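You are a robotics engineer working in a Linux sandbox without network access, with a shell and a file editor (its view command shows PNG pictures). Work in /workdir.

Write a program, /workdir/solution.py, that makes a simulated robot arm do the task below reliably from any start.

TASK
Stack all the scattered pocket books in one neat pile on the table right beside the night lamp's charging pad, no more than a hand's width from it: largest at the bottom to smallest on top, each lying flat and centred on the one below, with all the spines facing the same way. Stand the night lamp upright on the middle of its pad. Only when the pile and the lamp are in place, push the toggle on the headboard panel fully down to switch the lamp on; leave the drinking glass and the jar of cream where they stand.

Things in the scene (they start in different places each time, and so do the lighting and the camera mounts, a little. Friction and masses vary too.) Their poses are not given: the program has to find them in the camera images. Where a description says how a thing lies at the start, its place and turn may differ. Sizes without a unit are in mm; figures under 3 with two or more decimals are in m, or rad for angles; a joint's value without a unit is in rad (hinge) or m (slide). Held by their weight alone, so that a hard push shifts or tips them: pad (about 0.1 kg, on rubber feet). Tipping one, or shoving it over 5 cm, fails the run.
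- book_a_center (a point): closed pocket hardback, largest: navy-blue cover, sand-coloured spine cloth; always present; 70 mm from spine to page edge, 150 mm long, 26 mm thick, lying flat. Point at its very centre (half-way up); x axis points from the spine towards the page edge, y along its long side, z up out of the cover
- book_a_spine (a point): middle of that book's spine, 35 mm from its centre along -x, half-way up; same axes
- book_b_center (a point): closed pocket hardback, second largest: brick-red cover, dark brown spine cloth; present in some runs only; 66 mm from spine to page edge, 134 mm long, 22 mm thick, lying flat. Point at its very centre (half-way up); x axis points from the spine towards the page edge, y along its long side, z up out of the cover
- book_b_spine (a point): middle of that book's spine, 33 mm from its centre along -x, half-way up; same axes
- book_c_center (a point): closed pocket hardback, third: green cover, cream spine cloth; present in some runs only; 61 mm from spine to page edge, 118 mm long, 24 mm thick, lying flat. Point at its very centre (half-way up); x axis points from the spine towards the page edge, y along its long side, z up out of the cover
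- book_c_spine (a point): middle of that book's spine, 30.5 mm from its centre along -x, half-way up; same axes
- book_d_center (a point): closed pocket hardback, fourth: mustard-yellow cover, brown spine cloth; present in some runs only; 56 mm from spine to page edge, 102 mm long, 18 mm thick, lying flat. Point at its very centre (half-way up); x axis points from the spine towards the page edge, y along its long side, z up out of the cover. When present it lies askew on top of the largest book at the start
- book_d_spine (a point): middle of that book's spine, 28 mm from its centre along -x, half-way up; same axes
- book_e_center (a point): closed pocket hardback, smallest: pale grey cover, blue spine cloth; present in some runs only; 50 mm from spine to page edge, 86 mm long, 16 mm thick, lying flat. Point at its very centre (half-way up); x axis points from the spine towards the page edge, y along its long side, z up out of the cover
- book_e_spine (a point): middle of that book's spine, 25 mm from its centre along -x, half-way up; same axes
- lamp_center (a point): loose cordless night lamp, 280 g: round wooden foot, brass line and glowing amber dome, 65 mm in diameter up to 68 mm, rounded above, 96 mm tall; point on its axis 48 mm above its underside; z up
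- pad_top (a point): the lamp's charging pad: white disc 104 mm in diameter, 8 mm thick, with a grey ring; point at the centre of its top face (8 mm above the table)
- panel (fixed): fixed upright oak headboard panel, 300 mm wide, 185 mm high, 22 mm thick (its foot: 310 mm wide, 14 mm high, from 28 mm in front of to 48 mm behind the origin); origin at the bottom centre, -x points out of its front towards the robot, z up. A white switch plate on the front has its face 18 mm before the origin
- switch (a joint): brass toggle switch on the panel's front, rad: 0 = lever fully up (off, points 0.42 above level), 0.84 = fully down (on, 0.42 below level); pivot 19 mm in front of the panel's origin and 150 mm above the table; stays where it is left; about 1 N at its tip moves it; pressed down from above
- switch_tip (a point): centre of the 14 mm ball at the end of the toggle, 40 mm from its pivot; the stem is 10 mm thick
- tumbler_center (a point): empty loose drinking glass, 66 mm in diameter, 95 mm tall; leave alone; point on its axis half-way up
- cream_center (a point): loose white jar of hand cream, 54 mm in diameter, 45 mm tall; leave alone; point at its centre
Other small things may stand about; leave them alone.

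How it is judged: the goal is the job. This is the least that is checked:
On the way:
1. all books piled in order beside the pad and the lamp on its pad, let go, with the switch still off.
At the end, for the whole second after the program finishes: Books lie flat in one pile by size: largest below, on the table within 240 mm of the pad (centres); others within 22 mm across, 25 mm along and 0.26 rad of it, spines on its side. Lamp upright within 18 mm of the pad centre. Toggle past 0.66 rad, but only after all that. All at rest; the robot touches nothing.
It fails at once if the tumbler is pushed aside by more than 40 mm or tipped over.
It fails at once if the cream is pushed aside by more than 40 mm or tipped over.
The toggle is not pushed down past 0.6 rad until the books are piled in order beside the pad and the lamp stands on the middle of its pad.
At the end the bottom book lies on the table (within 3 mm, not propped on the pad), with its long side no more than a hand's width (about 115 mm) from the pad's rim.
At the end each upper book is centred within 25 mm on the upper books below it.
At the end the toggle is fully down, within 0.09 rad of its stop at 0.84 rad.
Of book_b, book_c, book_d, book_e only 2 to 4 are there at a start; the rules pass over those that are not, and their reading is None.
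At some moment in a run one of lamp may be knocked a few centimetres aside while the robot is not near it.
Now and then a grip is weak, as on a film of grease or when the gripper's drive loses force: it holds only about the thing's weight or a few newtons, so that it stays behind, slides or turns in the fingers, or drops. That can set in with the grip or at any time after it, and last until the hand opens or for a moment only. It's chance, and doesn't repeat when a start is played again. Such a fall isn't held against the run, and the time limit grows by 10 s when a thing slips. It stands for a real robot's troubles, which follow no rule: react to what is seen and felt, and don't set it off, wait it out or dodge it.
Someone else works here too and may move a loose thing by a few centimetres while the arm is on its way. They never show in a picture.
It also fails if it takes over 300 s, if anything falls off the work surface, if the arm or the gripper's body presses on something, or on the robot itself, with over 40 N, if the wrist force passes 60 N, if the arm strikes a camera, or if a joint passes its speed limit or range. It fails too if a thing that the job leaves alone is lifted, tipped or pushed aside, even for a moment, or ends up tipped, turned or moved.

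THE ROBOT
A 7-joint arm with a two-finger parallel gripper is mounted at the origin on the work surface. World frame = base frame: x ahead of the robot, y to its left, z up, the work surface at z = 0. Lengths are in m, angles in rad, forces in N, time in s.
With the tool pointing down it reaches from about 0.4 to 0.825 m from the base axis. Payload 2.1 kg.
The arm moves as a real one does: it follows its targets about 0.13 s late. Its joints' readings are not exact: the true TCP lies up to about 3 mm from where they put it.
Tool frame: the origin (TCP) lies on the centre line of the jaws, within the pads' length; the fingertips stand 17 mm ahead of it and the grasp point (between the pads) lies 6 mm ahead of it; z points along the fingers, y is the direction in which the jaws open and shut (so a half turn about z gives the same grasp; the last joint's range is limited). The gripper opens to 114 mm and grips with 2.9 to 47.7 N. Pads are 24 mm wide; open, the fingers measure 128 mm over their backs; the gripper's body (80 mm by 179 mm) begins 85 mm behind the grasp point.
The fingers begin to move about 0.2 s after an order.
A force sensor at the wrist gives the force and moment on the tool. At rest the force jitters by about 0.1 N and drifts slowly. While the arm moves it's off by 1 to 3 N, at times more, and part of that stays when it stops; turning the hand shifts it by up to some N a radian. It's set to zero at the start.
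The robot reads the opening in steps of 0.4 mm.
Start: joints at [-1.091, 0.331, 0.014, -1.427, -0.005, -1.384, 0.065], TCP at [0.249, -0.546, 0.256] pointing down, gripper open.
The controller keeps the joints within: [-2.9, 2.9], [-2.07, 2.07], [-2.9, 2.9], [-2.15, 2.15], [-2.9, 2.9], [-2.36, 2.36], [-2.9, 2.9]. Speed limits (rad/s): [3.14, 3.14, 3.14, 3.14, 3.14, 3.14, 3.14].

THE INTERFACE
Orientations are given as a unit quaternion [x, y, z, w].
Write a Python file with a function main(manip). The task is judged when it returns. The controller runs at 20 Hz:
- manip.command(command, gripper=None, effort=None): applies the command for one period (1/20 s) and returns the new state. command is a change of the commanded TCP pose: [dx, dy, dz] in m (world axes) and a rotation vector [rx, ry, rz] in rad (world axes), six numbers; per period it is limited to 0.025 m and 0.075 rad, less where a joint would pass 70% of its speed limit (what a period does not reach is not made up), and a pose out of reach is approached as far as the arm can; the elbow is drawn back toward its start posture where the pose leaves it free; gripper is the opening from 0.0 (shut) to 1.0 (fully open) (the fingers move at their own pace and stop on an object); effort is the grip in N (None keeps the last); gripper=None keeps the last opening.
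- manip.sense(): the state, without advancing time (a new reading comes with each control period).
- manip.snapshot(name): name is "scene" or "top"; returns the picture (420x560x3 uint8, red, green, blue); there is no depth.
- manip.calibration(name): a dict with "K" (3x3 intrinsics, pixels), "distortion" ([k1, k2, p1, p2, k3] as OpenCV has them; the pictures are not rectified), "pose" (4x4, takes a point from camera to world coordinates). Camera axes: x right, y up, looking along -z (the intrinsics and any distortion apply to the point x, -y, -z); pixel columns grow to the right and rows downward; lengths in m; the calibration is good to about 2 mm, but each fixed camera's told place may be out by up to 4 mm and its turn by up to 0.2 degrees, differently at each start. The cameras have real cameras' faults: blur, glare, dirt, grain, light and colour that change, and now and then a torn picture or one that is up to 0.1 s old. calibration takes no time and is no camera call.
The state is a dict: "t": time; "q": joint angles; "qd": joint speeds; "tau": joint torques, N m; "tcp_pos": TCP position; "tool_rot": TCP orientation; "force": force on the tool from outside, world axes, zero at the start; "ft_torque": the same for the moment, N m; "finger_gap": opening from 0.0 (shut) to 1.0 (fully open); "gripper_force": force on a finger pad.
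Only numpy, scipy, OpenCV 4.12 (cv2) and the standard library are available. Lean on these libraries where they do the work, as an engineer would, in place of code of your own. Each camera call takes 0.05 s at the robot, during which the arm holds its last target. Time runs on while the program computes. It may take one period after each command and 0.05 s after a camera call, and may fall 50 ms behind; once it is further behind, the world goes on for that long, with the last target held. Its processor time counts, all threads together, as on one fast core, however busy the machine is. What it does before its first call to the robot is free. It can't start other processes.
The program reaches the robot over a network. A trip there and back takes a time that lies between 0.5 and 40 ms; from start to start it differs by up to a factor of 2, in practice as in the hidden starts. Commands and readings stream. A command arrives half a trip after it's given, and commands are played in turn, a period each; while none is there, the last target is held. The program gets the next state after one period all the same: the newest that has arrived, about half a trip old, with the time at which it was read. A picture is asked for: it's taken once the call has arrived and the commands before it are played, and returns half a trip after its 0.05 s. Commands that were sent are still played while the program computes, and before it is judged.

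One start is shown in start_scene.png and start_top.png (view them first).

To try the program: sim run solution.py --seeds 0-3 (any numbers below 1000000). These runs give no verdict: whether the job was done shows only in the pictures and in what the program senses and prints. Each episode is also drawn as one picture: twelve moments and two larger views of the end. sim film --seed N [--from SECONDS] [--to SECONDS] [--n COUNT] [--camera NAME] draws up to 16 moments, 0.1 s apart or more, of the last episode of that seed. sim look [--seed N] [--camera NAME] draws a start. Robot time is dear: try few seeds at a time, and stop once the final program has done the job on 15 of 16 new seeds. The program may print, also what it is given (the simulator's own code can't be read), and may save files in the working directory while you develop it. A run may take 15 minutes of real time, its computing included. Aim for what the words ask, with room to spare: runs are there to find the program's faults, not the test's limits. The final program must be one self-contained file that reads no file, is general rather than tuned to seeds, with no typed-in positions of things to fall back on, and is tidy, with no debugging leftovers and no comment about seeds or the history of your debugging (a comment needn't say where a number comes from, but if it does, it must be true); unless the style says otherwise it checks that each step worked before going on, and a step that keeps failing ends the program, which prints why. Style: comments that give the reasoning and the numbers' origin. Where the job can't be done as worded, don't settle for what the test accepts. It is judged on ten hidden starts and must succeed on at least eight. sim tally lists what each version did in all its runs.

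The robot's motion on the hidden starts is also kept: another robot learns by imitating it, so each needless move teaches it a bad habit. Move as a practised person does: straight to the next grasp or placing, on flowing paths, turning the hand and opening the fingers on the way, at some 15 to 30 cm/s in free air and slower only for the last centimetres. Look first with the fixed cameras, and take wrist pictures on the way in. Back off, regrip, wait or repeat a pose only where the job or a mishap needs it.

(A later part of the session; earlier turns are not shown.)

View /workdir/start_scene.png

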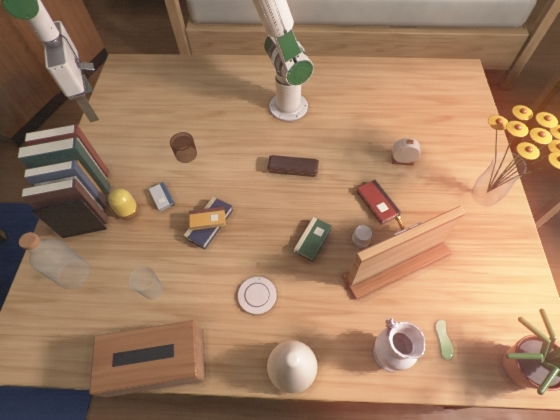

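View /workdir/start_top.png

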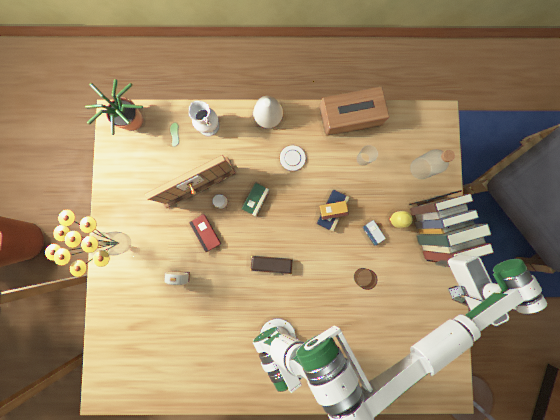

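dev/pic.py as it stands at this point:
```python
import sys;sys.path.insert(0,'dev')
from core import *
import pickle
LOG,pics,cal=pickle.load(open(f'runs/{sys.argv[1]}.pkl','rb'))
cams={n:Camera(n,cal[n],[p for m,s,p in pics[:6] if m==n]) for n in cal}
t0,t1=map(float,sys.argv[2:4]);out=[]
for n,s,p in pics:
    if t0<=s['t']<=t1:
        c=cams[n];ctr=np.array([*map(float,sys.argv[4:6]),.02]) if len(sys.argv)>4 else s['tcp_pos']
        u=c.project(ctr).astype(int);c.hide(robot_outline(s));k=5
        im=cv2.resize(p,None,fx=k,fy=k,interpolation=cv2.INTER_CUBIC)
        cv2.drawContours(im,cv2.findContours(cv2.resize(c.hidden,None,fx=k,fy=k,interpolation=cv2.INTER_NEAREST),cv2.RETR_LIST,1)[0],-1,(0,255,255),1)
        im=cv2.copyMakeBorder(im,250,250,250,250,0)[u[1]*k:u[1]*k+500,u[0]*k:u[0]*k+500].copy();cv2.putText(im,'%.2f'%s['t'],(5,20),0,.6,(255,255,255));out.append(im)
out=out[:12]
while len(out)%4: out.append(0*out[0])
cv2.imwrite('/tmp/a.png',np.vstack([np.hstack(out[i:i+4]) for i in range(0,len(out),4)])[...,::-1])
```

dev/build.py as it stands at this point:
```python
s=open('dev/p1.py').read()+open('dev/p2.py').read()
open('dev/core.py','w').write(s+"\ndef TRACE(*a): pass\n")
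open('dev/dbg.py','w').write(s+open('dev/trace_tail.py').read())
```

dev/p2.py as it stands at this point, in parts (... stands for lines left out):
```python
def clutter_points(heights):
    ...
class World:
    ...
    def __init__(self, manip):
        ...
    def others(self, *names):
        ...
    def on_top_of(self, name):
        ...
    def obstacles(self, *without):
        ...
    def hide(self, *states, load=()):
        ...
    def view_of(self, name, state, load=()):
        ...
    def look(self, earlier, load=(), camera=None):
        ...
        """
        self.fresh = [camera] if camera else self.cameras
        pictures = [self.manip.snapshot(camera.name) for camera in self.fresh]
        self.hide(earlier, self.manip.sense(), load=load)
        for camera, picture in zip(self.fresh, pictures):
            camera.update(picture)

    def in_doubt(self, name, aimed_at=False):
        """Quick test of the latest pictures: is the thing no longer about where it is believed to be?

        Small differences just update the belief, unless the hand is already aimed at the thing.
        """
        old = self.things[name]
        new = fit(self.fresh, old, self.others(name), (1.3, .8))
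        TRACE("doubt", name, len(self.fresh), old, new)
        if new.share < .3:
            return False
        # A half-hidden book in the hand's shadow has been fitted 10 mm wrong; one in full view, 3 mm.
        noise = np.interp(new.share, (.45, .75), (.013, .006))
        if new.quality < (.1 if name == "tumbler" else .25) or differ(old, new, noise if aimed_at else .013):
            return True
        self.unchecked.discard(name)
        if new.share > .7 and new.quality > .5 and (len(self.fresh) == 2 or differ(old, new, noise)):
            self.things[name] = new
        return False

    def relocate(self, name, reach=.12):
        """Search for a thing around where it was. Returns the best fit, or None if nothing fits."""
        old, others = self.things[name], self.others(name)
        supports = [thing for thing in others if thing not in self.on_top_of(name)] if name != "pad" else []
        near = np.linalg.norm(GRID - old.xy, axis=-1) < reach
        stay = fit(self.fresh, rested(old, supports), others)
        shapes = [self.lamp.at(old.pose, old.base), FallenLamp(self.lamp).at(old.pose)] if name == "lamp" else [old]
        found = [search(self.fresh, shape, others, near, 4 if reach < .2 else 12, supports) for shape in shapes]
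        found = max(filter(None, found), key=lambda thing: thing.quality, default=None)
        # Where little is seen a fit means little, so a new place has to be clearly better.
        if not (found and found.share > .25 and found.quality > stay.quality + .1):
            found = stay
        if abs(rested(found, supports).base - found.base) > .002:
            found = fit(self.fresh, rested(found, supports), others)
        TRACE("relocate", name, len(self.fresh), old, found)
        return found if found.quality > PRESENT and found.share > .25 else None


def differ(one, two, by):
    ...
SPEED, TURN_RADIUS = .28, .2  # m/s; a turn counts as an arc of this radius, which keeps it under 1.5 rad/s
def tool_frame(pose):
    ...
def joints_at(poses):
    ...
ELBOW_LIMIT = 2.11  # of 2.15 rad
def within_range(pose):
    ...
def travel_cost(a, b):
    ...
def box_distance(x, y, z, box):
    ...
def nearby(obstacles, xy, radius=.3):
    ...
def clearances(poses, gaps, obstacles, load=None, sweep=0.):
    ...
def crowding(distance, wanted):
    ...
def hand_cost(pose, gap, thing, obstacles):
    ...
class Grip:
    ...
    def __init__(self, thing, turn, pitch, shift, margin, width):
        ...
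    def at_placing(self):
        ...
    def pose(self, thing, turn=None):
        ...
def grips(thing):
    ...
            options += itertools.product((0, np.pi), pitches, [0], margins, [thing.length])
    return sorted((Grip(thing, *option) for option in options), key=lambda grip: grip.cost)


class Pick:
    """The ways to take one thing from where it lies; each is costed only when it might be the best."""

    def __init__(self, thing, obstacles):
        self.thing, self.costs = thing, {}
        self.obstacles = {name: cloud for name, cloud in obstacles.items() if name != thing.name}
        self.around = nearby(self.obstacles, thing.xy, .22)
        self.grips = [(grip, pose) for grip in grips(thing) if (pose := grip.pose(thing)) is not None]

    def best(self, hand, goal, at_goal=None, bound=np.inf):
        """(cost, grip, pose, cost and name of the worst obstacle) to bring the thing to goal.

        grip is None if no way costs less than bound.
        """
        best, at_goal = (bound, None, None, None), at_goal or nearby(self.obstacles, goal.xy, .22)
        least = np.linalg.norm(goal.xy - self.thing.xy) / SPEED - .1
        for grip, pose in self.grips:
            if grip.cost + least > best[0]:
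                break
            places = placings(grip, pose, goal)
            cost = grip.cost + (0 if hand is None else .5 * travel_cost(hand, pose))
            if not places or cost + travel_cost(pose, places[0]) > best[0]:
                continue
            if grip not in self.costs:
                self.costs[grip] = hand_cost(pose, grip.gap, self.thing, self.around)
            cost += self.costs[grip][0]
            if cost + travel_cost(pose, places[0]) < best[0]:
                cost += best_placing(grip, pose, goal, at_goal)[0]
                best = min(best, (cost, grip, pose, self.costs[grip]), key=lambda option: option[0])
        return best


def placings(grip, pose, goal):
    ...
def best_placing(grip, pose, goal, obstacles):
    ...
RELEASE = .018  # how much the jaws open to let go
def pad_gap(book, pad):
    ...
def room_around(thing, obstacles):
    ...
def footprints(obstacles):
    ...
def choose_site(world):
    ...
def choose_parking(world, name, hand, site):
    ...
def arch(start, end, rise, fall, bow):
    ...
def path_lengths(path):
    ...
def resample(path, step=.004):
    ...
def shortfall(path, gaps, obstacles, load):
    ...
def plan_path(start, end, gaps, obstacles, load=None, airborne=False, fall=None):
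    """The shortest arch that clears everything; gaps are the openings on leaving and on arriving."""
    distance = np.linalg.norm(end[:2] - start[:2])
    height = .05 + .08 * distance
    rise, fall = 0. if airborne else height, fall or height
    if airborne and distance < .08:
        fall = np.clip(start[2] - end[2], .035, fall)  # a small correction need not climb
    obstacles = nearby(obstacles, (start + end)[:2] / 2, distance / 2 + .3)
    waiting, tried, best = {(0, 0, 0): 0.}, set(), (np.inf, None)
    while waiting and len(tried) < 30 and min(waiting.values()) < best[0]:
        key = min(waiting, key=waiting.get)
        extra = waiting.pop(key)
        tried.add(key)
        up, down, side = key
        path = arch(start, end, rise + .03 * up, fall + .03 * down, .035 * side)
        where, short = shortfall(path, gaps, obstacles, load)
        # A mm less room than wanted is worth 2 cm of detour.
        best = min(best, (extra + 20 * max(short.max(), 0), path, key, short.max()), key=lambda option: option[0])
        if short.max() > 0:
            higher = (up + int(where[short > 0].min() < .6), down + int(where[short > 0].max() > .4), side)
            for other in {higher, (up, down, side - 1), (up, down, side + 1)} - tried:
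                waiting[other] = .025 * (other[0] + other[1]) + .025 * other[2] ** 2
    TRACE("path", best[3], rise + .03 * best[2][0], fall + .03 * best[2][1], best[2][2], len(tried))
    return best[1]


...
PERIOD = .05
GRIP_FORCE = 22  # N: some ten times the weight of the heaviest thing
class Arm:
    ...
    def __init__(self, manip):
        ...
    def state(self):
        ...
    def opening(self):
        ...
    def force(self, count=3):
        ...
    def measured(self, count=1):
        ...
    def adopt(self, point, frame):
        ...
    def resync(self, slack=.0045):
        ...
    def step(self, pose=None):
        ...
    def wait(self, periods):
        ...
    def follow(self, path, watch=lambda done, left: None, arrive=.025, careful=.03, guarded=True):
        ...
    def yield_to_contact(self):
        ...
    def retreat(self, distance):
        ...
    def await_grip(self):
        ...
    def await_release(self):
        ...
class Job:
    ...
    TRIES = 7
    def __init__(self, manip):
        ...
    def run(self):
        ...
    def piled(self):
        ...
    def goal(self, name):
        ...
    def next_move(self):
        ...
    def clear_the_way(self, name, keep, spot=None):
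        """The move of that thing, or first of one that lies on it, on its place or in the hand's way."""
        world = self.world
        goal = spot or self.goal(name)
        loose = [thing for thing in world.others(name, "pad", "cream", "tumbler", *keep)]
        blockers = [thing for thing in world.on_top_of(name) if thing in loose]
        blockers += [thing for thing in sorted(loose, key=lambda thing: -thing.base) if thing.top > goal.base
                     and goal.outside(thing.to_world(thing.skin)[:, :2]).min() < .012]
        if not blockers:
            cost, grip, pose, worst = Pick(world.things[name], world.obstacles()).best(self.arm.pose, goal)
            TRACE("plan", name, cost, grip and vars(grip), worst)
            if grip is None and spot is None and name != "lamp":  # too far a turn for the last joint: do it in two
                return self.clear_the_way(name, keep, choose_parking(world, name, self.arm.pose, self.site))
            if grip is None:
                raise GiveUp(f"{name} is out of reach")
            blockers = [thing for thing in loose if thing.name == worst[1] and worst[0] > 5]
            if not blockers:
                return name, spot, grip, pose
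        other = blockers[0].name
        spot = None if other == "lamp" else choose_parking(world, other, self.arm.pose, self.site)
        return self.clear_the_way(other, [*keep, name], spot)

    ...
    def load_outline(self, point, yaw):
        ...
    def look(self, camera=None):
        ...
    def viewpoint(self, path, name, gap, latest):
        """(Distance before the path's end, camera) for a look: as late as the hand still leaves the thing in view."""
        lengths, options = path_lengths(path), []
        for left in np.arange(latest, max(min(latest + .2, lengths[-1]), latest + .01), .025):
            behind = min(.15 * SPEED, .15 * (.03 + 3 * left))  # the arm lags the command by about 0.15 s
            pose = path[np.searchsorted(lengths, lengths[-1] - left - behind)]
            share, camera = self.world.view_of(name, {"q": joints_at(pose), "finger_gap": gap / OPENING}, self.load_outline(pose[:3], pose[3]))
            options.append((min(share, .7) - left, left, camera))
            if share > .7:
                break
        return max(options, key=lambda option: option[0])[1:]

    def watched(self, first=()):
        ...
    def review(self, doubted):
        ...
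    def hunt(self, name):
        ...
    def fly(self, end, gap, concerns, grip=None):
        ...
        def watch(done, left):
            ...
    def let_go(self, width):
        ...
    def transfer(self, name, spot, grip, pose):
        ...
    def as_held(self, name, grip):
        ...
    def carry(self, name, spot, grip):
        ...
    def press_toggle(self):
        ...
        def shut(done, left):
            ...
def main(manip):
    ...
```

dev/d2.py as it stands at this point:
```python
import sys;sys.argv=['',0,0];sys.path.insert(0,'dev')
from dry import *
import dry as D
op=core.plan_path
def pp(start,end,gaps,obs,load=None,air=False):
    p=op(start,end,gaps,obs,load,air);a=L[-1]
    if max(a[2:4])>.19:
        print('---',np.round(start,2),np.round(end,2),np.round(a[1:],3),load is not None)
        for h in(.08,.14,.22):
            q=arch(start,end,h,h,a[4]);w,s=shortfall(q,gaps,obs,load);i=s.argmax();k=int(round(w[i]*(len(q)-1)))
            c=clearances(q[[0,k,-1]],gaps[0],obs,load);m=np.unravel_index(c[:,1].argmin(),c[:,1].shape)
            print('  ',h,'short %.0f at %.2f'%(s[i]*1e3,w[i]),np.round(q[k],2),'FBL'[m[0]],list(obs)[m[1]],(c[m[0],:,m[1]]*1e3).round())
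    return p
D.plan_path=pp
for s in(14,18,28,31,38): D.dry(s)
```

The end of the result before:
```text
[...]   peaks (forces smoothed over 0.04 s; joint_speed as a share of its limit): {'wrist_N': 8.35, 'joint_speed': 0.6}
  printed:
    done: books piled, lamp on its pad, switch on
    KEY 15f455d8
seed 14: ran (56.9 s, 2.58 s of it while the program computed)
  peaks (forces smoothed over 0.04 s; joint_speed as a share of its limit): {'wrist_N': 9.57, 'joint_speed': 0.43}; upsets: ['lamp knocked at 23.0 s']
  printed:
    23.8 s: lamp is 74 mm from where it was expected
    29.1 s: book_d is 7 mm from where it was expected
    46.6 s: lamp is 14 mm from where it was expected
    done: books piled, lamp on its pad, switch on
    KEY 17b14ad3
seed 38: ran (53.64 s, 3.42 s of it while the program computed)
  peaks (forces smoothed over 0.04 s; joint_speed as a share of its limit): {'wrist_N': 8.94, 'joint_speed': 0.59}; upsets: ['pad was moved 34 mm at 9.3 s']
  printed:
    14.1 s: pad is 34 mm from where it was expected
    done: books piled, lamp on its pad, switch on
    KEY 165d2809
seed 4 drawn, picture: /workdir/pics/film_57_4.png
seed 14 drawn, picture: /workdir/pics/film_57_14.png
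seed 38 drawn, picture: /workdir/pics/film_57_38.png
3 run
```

```bash
cd /workdir; python3 dev/an.py 17b14ad3 | grep -E "lamp|plan|off|flown|toggle|resync|reloc" | cut -c1-150 | sed 's/np.float64//g' | grep -v "flown .None"
```

View /workdir/pics/film_57_14.png

View /tmp/p.png

```text
1.73 offset [array([ 0.002,  0.003, -0.002]), array([ 0.006, -0.003,  0.001])]
2.08 plan book_d 2.6 {'pitch': -0.15, 'shift': 0.0, 'gap': 0.082} ((0.25069357847310586), 'panel')
6.31 off [(0.006661360350968819)]
6.56 doubt lamp 2 d [-0.1 -0.1  0. ] z 0.000 q 0.69 sh 1.00
6.86 offset [array([-0.001, -0.001, -0.001]), array([-0.002,  0.002, -0.001])]
8.41 off [(0.00580561901714381)]
8.46 plan book_a 2.2 {'pitch': 0.3, 'shift': 0.0, 'gap': 0.096} ((0.042613910714003216), 'panel')
10.83 off [(0.0033159816801916586)]
11.04 doubt lamp 2 d [-0.2 -0.2  0. ] z 0.000 q 0.69 sh 1.00
11.35 offset [array([-0.001, -0.002, -0.   ]), array([-0.003,  0.001, -0.001])]
14.15 off [(0.003883046547780867)]
14.20 plan book_b 9.0 {'pitch': 0.0, 'shift': -0.03, 'gap': 0.092} ((5.218114737082466), 'lamp')
14.20 plan lamp 1.8 {'pitch': 0.0, 'shift': 0.0, 'gap': 0.091} ((0.0), 'book_b')
16.36 doubt lamp 1 d [-3.1  1.5  0. ] z 0.000 q 0.67 sh 0.41
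17.61 off [(0.0077705094314983805)]
17.82 doubt lamp 2 d [0. 0. 0.] z 0.000 q 0.00 sh 0.03
18.17 offset [array([0.001, 0.   , 0.   ]), array([-0.   , -0.001,  0.001])]
20.50 off [(0.007074107882091973)]
20.55 plan book_b 2.4 {'pitch': 0.0, 'shift': 0.0, 'gap': 0.092} ((0.0), 'pad')
22.63 doubt lamp 1 d [-4.9 -1.5  0. ] z 0.008 q 0.81 sh 1.00
23.33 off [(0.004482859411082219)]
23.54 doubt lamp 2 d [-6.1 -1.9  0. ] z 0.008 q -0.20 sh 1.00
23.84 offset [array([ 0.001, -0.   ,  0.   ]), array([-0.   , -0.002, -0.001])]
24.16 relocate lamp 2 d [ 18.8 -71.3   0. ] z 0.000 q 0.57 sh 1.00
24.16 relocate pad 2 d [ 1.3 -3.5  0. ] z 0.000 q 0.93 sh 0.89
26.66 doubt lamp 1 d [-3.3  0.1  0. ] z 0.000 q 0.55 sh 0.72
27.41 off [(0.006949553705276507)]
27.46 plan book_d 1.4 {'pitch': 0.0, 'shift': 0.0, 'gap': 0.082} ((0.0), 'pad')
29.13 off [(0.005603737593361773)]
29.33 relocate book_d 2 d [-6.1 -3.5 13.9] z 0.000 q 0.63 sh 0.41
29.33 flown ['doubt']
29.33 plan book_d 1.0 {'pitch': 0.0, 'shift': 0.0, 'gap': 0.082} ((0.0), 'pad')
30.41 off [(0.0031055716078936396)]
30.61 doubt lamp 2 d [0.2 0.5 0. ] z 0.000 q 0.63 sh 1.00
30.91 offset [array([0.001, 0.001, 0.   ]), array([ 0.003, -0.003, -0.005])]
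32.33 doubt lamp 1 d [-0.8 -1.1  0. ] z 0.000 q 0.47 sh 1.00
32.98 off [(0.005262244431317781)]
33.03 plan lamp 0.6 {'pitch': 0.0, 'shift': 0.0, 'gap': 0.091} ((0.04924909895162948), 'pad')
34.12 doubt lamp 1 d [-7.1  3.2  0. ] z 0.000 q 0.60 sh 0.50
35.37 off [(0.004993579564524816)]
35.58 doubt lamp 2 d [-4.9  1.1  0. ] z 0.000 q 0.64 sh 0.15
35.88 offset [array([0.002, 0.   , 0.   ]), array([ 0.001, -0.004,  0.   ])]
35.92 plan book_d 0.4 {'pitch': 0.0, 'shift': 0.0, 'gap': 0.082} ((0.0), 'pad')
37.41 doubt lamp 1 d [-6.8  2.9  0. ] z 0.000 q 0.68 sh 0.50
38.11 off [(0.004745462033183529)]
38.32 doubt lamp 2 d [-0.  -1.8  0. ] z 0.000 q 0.52 sh 1.00
38.62 offset [array([0.001, 0.   , 0.   ]), array([ 0.001, -0.002, -0.002])]
39.25 doubt lamp 1 d [-1.2  0.2  0. ] z 0.000 q 0.47 sh 1.00
39.90 off [(0.006363408241355088)]
39.95 plan lamp 0.6 {'pitch': 0.0, 'shift': 0.0, 'gap': 0.091} ((0.031845926308874214), 'pad')
41.28 doubt lamp 1 d [-6.5  4.   0. ] z 0.000 q 0.61 sh 0.50
42.53 off [(0.005071565851315585)]
42.74 doubt lamp 2 d [-6.7  1.3  0. ] z 0.000 q 0.72 sh 0.15
43.04 offset [array([0.002, 0.   , 0.   ]), array([ 0.001, -0.006,  0.001])]
44.48 off [(0.007695638043683696)]
46.58 off [(0.004227642674882926)]
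46.73 doubt lamp 2 d [-7.9 11.4  0. ] z 0.008 q 0.72 sh 1.00
46.96 relocate lamp 2 d [-7.  11.7  0. ] z 0.008 q 0.74 sh 1.00
46.96 relocate pad 2 d [-0.1  1.7  0. ] z 0.000 q 0.73 sh 0.44
47.03 plan lamp 0.6 {'pitch': 0.0, 'shift': 0.0, 'gap': 0.091} ((0.0), 'book_d')
47.08 plan lamp 0.6 {'pitch': 0.0, 'shift': 0.0, 'gap': 0.091} ((0.0), 'book_d')
48.41 doubt lamp 1 d [-2.9  0.6  0. ] z 0.008 q 0.83 sh 1.00
49.71 off [(0.008073701243441039)]
49.91 doubt lamp 2 d [-3.3  1.6  0. ] z 0.008 q 0.83 sh 0.24
50.26 offset [array([0.003, 0.001, 0.   ]), array([ 0.002, -0.007,  0.005])]
51.53 off [(0.007734526808172733)]
53.63 off [(0.0045738486380640445)]
53.78 doubt lamp 2 d [-2.2 -0.9  0. ] z 0.008 q 0.77 sh 1.00
54.73 off [(0.0030072624887647714)]
54.73 toggle ['stop', (0.0010418037060664909)]
55.23 off [(0.001638895526038572)]
55.44 doubt lamp 2 d [-0.2 -0.3  0. ] z 0.008 q 0.77 sh 1.00
```

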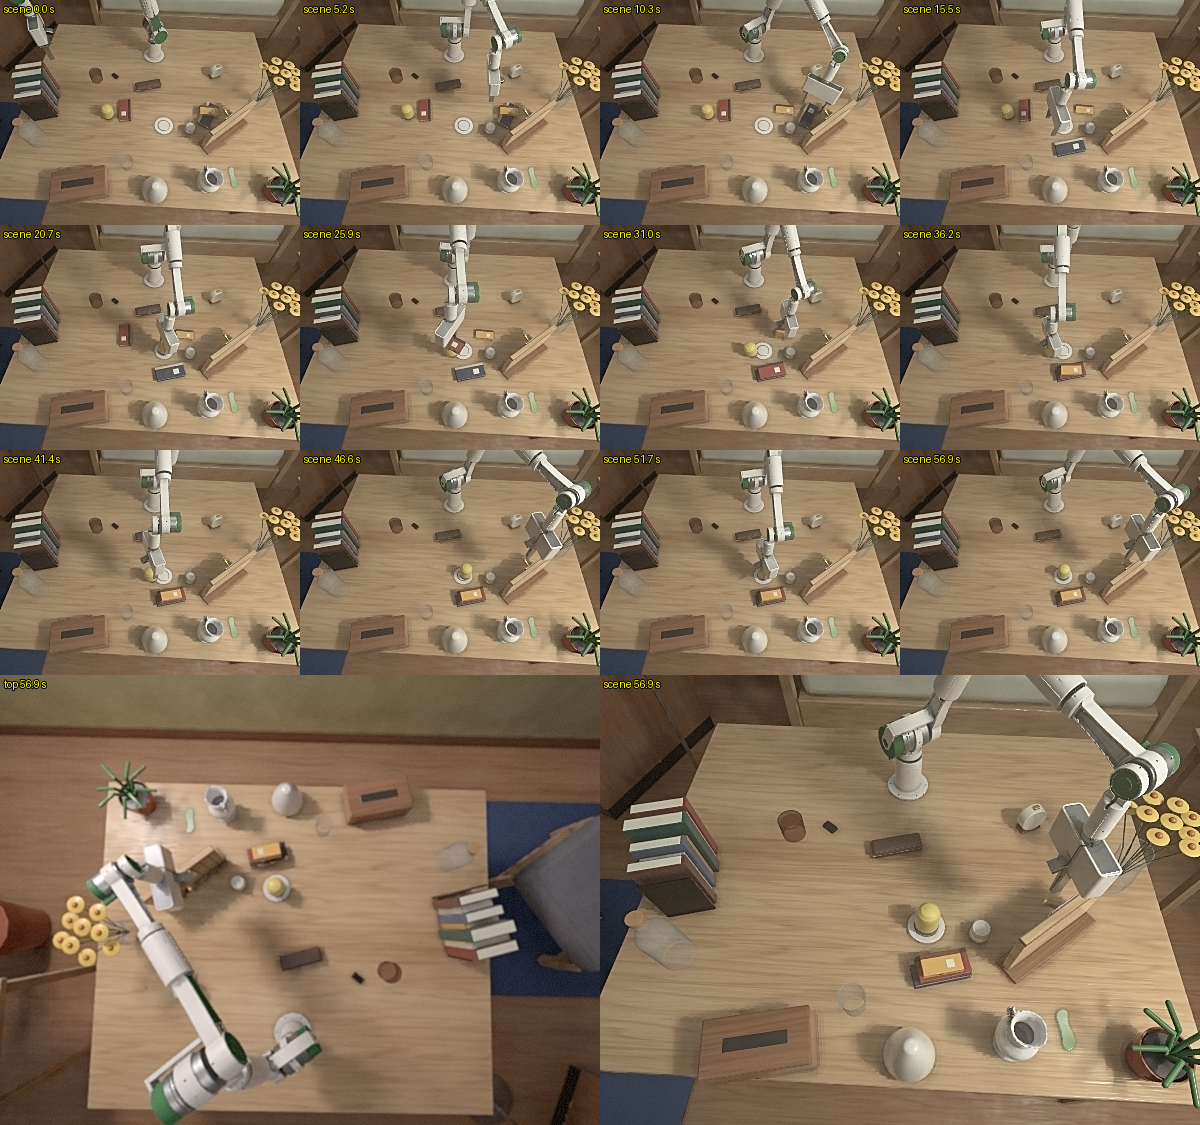

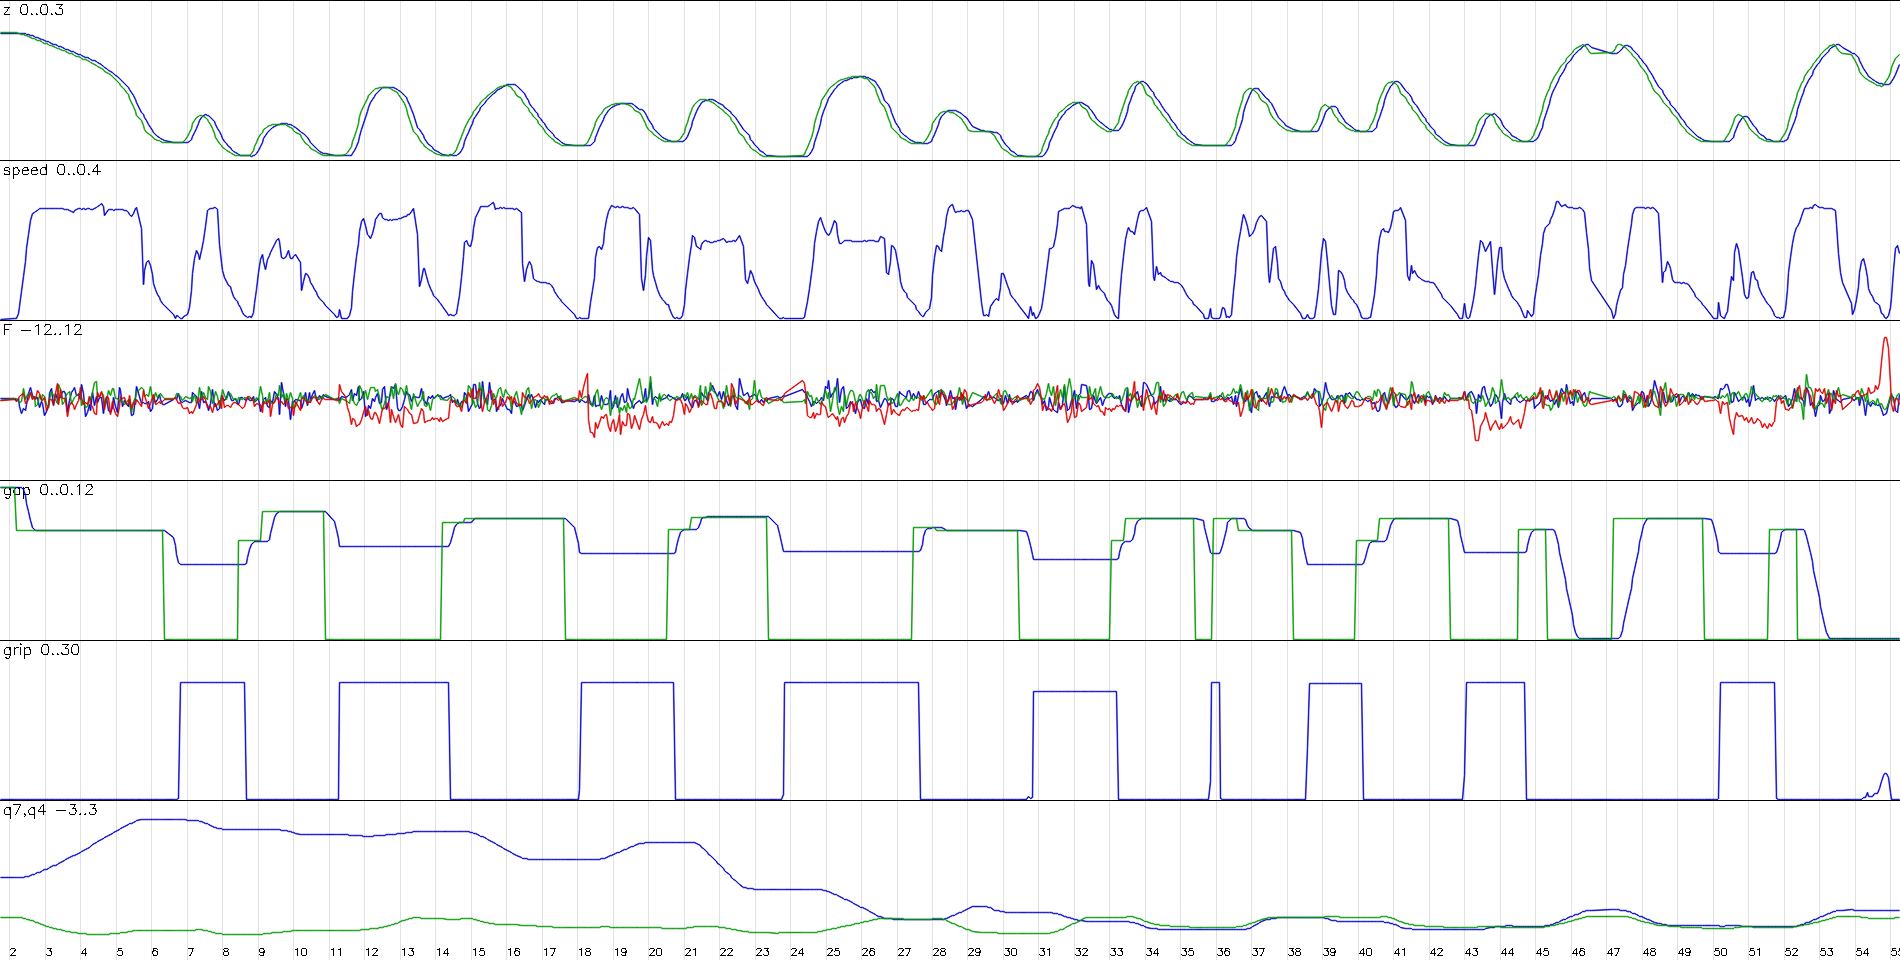

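```bash
cd /workdir; python3 dev/an.py 17b14ad3 8 40 | grep -E "book_[bd]" | cut -c1-100;  python3 dev/pic.py 17b14ad3 28 35.7 0.52 0.1
```

View /tmp/a.png

```text
10.13 doubt book_d 1 d [-0.6  2.2  0.2] z 0.000 q 0.75 sh 1.00
11.04 doubt book_d 2 d [-1.2  2.6 -0.9] z 0.000 q 0.77 sh 1.00
11.04 doubt book_b 2 d [-0.3  0.   0.1] z 0.000 q 0.87 sh 1.00
14.20 plan book_b 9.0 {'pitch': 0.0, 'shift': -0.03, 'gap': 0.092} (np.float64(5.218114737082466), '
14.20 plan lamp 1.8 {'pitch': 0.0, 'shift': 0.0, 'gap': 0.091} (np.float64(0.0), 'book_b')
16.41 doubt book_b 1 d [-0.1  0.7  0.2] z 0.000 q 0.91 sh 0.65
17.82 doubt book_d 2 d [ 0.1 -0.3 -0.1] z 0.000 q 0.82 sh 1.00
17.82 doubt book_b 2 d [0.2 0.1 0.2] z 0.000 q 0.88 sh 1.00
19.70 doubt book_d 1 d [ 0.3 -0.   1. ] z 0.000 q 0.76 sh 1.00
20.55 plan book_b 2.4 {'pitch': 0.0, 'shift': 0.0, 'gap': 0.092} (np.float64(0.0), 'pad')
22.63 doubt book_b 1 d [-0.5 -0.4  0.6] z 0.000 q 0.87 sh 0.70
23.54 doubt book_d 2 d [ 0.  -0.1 -0.4] z 0.000 q 0.78 sh 1.00
23.54 doubt book_b 2 d [-0.5  0.1  0.4] z 0.000 q 0.88 sh 0.67
27.46 plan book_d 1.4 {'pitch': 0.0, 'shift': 0.0, 'gap': 0.082} (np.float64(0.0), 'pad')
29.08 doubt book_d 1 d [-5.6 -5.2 15.4] z 0.000 q 0.64 sh 0.34
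29.33 relocate book_d 2 d [-6.1 -3.5 13.9] z 0.000 q 0.63 sh 0.41
29.33 plan book_d 1.0 {'pitch': 0.0, 'shift': 0.0, 'gap': 0.082} (np.float64(0.0), 'pad')
29.71 doubt book_d 1 d [-0.  -0.4  0.3] z 0.000 q 0.64 sh 0.44
29.71 doubt book_b 1 d [-2.4  4.5  0.3] z 0.026 q 0.87 sh 1.00
30.61 doubt book_d 2 d [-2.8 -1.5  7. ] z 0.000 q 0.52 sh 0.41
30.61 doubt book_b 2 d [-2.2  4.7  0.1] z 0.026 q 0.83 sh 1.00
32.28 doubt book_b 1 d [-0.  -0.5  0.1] z 0.026 q 0.84 sh 0.59
34.12 doubt book_d 1 d [-1.9  1.  -8.1] z 0.048 q 0.75 sh 1.00
35.58 doubt book_d 2 d [ 0.2  0.1 -1.3] z 0.048 q 0.81 sh 1.00
35.92 plan book_d 0.4 {'pitch': 0.0, 'shift': 0.0, 'gap': 0.082} (np.float64(0.0), 'pad')
37.36 doubt book_d 1 d [ 2.   0.6 -1.8] z 0.048 q 0.76 sh 0.52
38.32 doubt book_d 2 d [ 0.4  0.7 -1.6] z 0.048 q 0.67 sh 0.23
39.20 doubt book_b 1 d [-0.4 -2.1  1.9] z 0.026 q 0.72 sh 0.20
```

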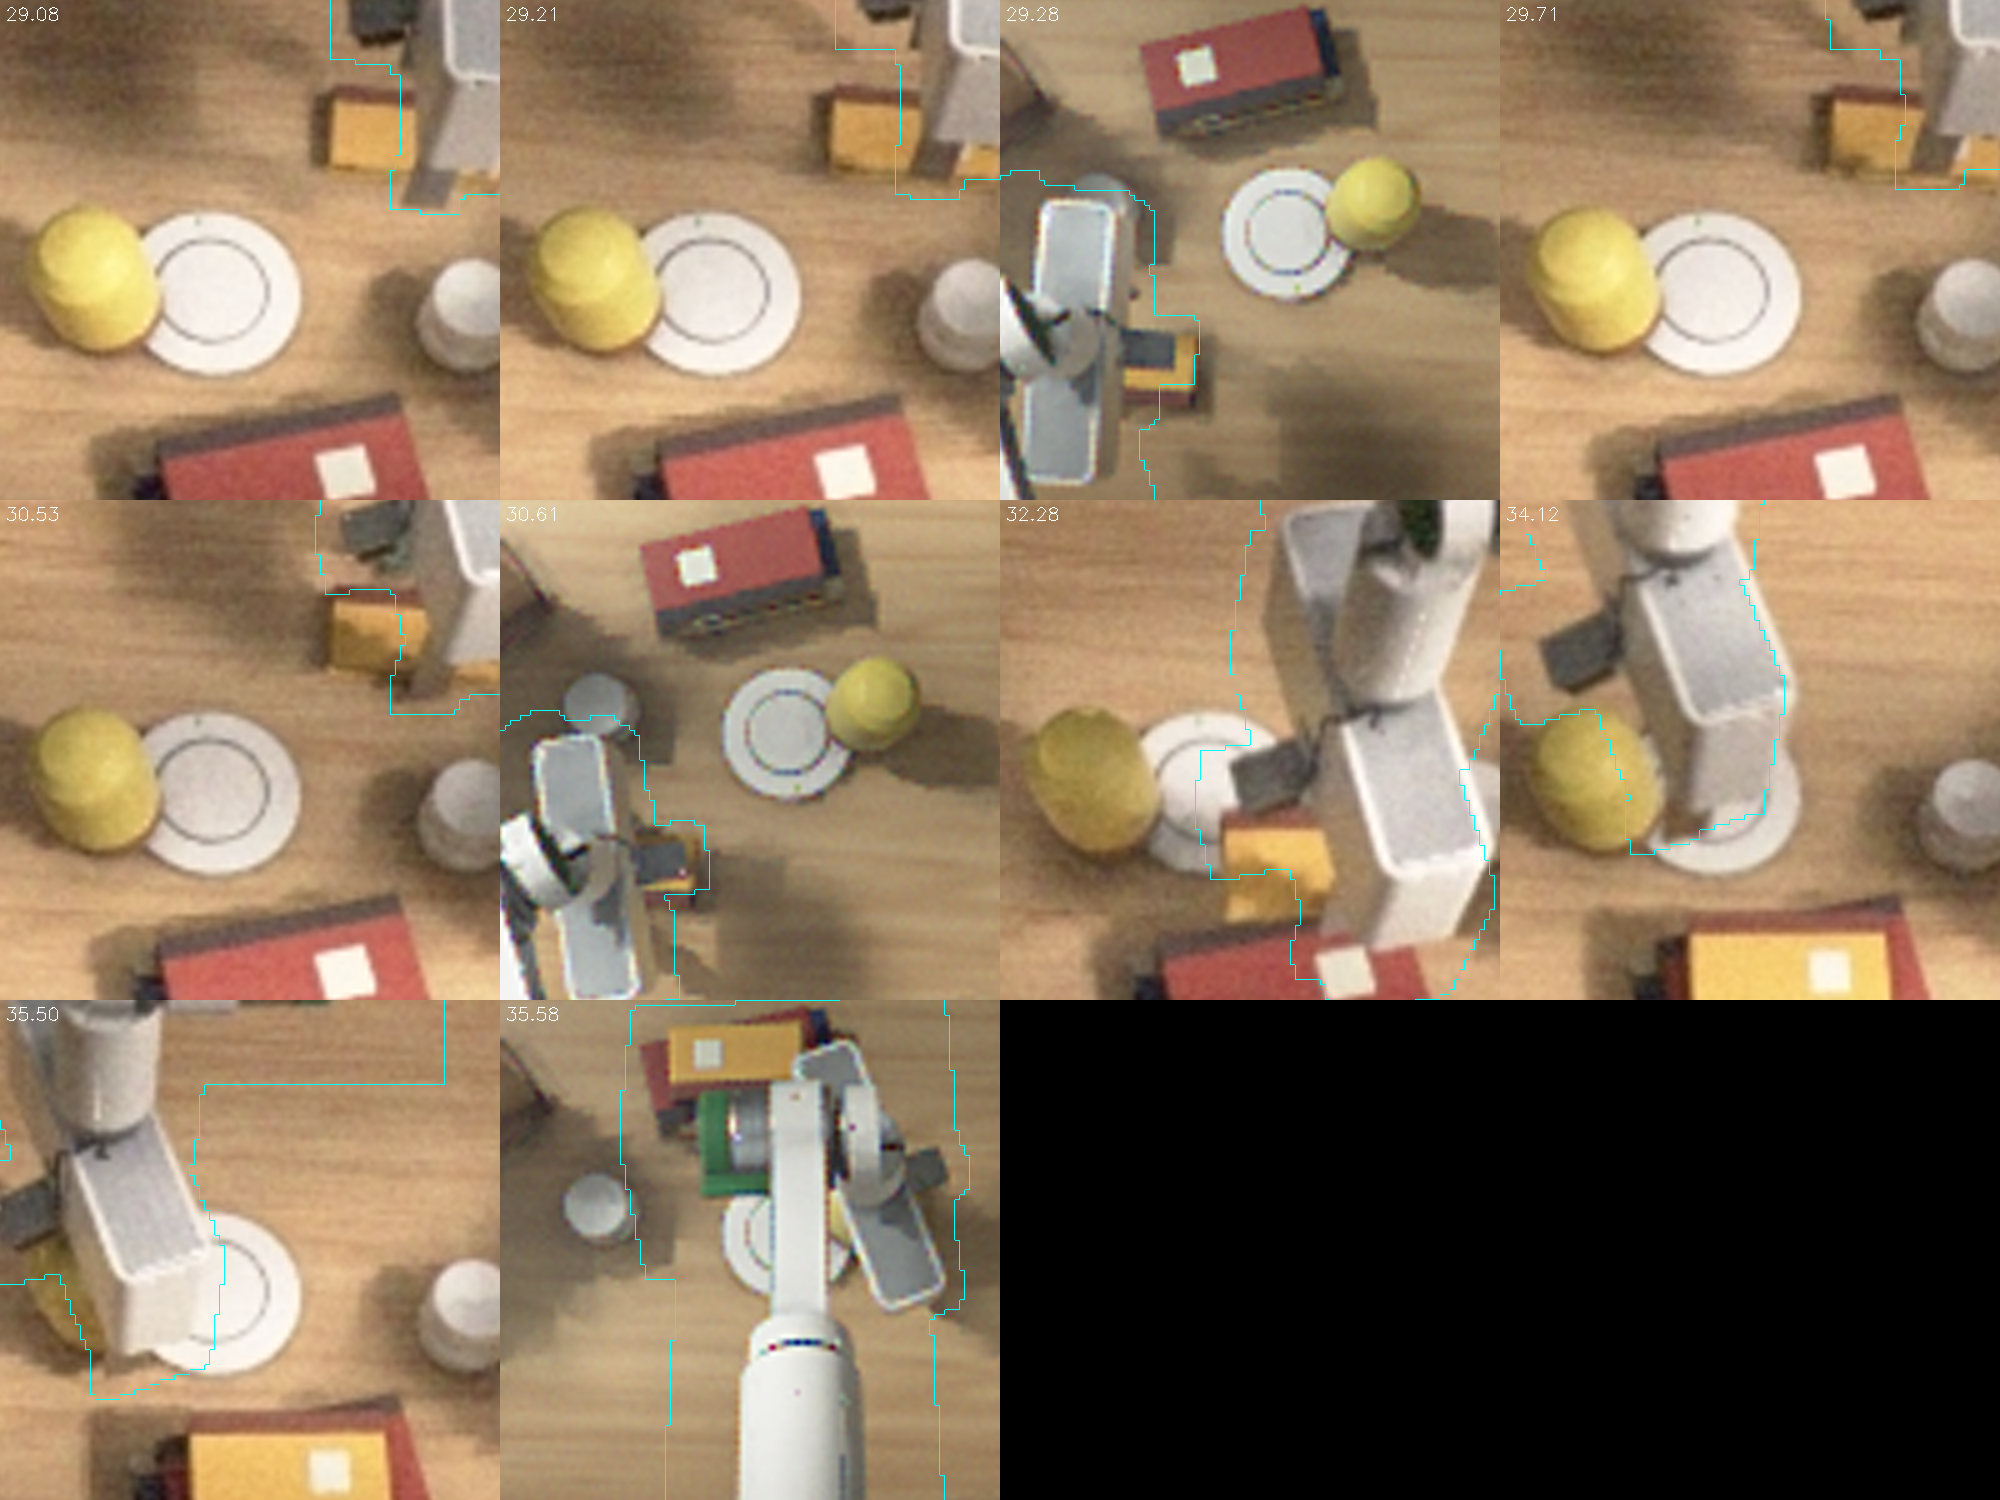

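```bash
cd /workdir; python3 - <<'E'
import pickle,glob,numpy as np
for f in glob.glob('runs/*.pkl'):
    S=[a[2] for t,c,k,*a in pickle.load(open(f,'rb'))[0] if k=='step'];o=[]
    for a,b in zip(S,S[1:]):
        if a['gripper_force']>10 and b['gripper_force']<=10: o.append('%.1f/%.0f'%(a['finger_gap']*114,a['gripper_force']))
    print(f,o)
s=open('dev/p2.py').read()
def rep(a,b):
    global s
    assert s.count(a)>=1,a
    s=s.replace(a,b)
rep('''    def in_doubt(''','''    def refit(self, thing, others):
        """Fit from the believed pose. In a partial view a shadow can pass for an edge, so there the
        belief stands unless the fit explains the pictures clearly better."""
        new = fit(self.fresh, thing, others, (1.3, .8))
        if .1 < new.share < .75 and differ(thing, new, .003):
            same = fit(self.fresh, thing, others, ())
            if same.quality > max(.75 * new.quality, PRESENT):
                return same
        return new

    def in_doubt(''')
rep("new = fit(self.fresh, old, self.others(name), (1.3, .8))","new = self.refit(old, self.others(name))")
rep("stay = fit(self.fresh, rested(old, supports), others)","stay = self.refit(rested(old, supports), others)")
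rep("found.quality > stay.quality + .1):","found.quality > stay.quality + (.03 if found.share > .75 else .15)):")
rep('''        # A half-hidden book in the hand's shadow has been fitted 10 mm wrong; one in full view, 3 mm.
        noise = np.interp(new.share, (.45, .75), (.013, .006))''','''        noise = np.interp(new.share, (.45, .75), (.01, .006))  # about twice a fit's error, which grows as less is seen''')
rep("min(share, .7) - left","min(share, .85) - left");rep("if share > .7:\n                break","if share > .85:\n                break")
rep('''        if short.max() > 0:
            higher = (up + int(where[short > 0].min() < .6), down + int(where[short > 0].max() > .4), side)
            for other in {higher, (up, down, side - 1), (up, down, side + 1)} - tried:
                waiting[other] = .025 * (other[0] + other[1]) + .025 * other[2] ** 2
''','''        if short.max() > 0:
            higher = (up + int(where[short > 0].min() < .6), down + int(where[short > 0].max() > .4), side)
            # A wide bow costs more than a climb, so that the search soon gets over whatever it cannot get round.
            for other in {higher, (up, down, side - 1), (up, down, side + 1)} - tried:
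                waiting[other] = .025 * (other[0] + other[1]) + .025 * abs(other[2]) ** 2.5
''')
rep("len(tried) < 30","len(tried) < 60")
rep('''    TRACE("path"''','''    if best[3] > .025:
        raise GiveUp("there is no clear way for the hand")
    TRACE("path"''') if False else None
rep('''    def __init__(self, thing, obstacles):
        self.thing, self.costs = thing, {}
''','''    def __init__(self, thing, obstacles, squeeze=(0, 0)):
        """squeeze is a unit vector along which the jaws had best close, if there is one."""
        self.thing, self.squeeze, self.costs = thing, squeeze, {}
''')
rep("            cost = grip.cost + (0 if hand is None else .5 * travel_cost(hand, pose))\n","            cost = grip.cost + 3 * abs(rot_z(pose[3])[:2, 0] @ self.squeeze)\n            cost += 0 if hand is None else .5 * travel_cost(hand, pose)\n")
rep('''            cost, grip, pose, worst = Pick(world.things[name], world.obstacles()).best(self.arm.pose, goal)
''','''            # A lamp knocked onto the pad's rim leans away from it; jaws closing that way set it upright.
            thing = world.things[name]
            away = thing.xy - goal.xy
            squeeze = away / np.linalg.norm(away) if thing.freedoms == 2 and np.linalg.norm(away) < .09 else (0, 0)
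            cost, grip, pose, worst = Pick(thing, world.obstacles(), squeeze).best(self.arm.pose, goal)
''')
open('dev/p2.py','w').write(s)
E
python3 dev/build.py; export OMP_NUM_THREADS=1; sed -i 's/for s in(14,18,28,31,38)/for s in(28,)/; s/if max(a\[2:4\])>.19/if a[1]>.006 or max(a[2:4])>.19/; s/h,h,a\[4\]/h,h,0/' dev/d2.py;  python3 dev/d2.py
```

```text
runs/167774d7.pkl ['55.9/22', '70.0/22', '66.2/22', '60.9/22', '55.9/22', '49.9/22', '65.1/22']
runs/17b14ad3.pkl ['55.9/22', '70.0/22', '64.3/22', '66.2/22', '59.7/20', '64.7/22', '55.9/22', '65.1/22', '64.3/22']
runs/15f455d8.pkl ['55.9/22', '70.0/22', '66.2/22', '55.9/22', '64.7/22']
runs/173f4a32.pkl ['55.9/22', '70.0/22', '66.2/22', '55.9/22', '49.9/22', '65.1/22']
runs/165d2809.pkl ['55.9/22', '70.0/22', '66.2/22', '60.9/22', '55.9/22', '86.0/22', '64.7/22']
runs/15cd9469.pkl ['55.9/22', '70.0/22', '60.9/22', '55.9/22', '49.9/14', '65.1/22']
--- [ 0.44 -0.31  0.01 -2.72 -0.6 ] [ 0.77 -0.11  0.01 -2.88 -0.6 ] [3.8e-02 8.1e-02 8.1e-02 0.0e+00 6.0e+01] True
   0.08 short 38 at 0.46 [ 0.56 -0.23  0.08 -2.8  -0.6 ] L tumbler [126. -13.  38.]
   0.14 short 38 at 0.80 [ 0.7  -0.14  0.09 -2.87 -0.6 ] L tumbler [126. -13.  38.]
   0.22 short 35 at 0.86 [ 0.72 -0.13  0.09 -2.88 -0.6 ] L tumbler [126. -13.  38.]
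28 dP a(p-0.60 s0 m13){38 0.08 0.08} b(p-0.30 s0 m13){3 0.08 0.08} c(p0.30 s0 m13) d(p0.15 s0 m13) e(p0.15 s0 m13){0 0.09 0.09} p gap 45 L 7.5 t 0.08 1.73
```

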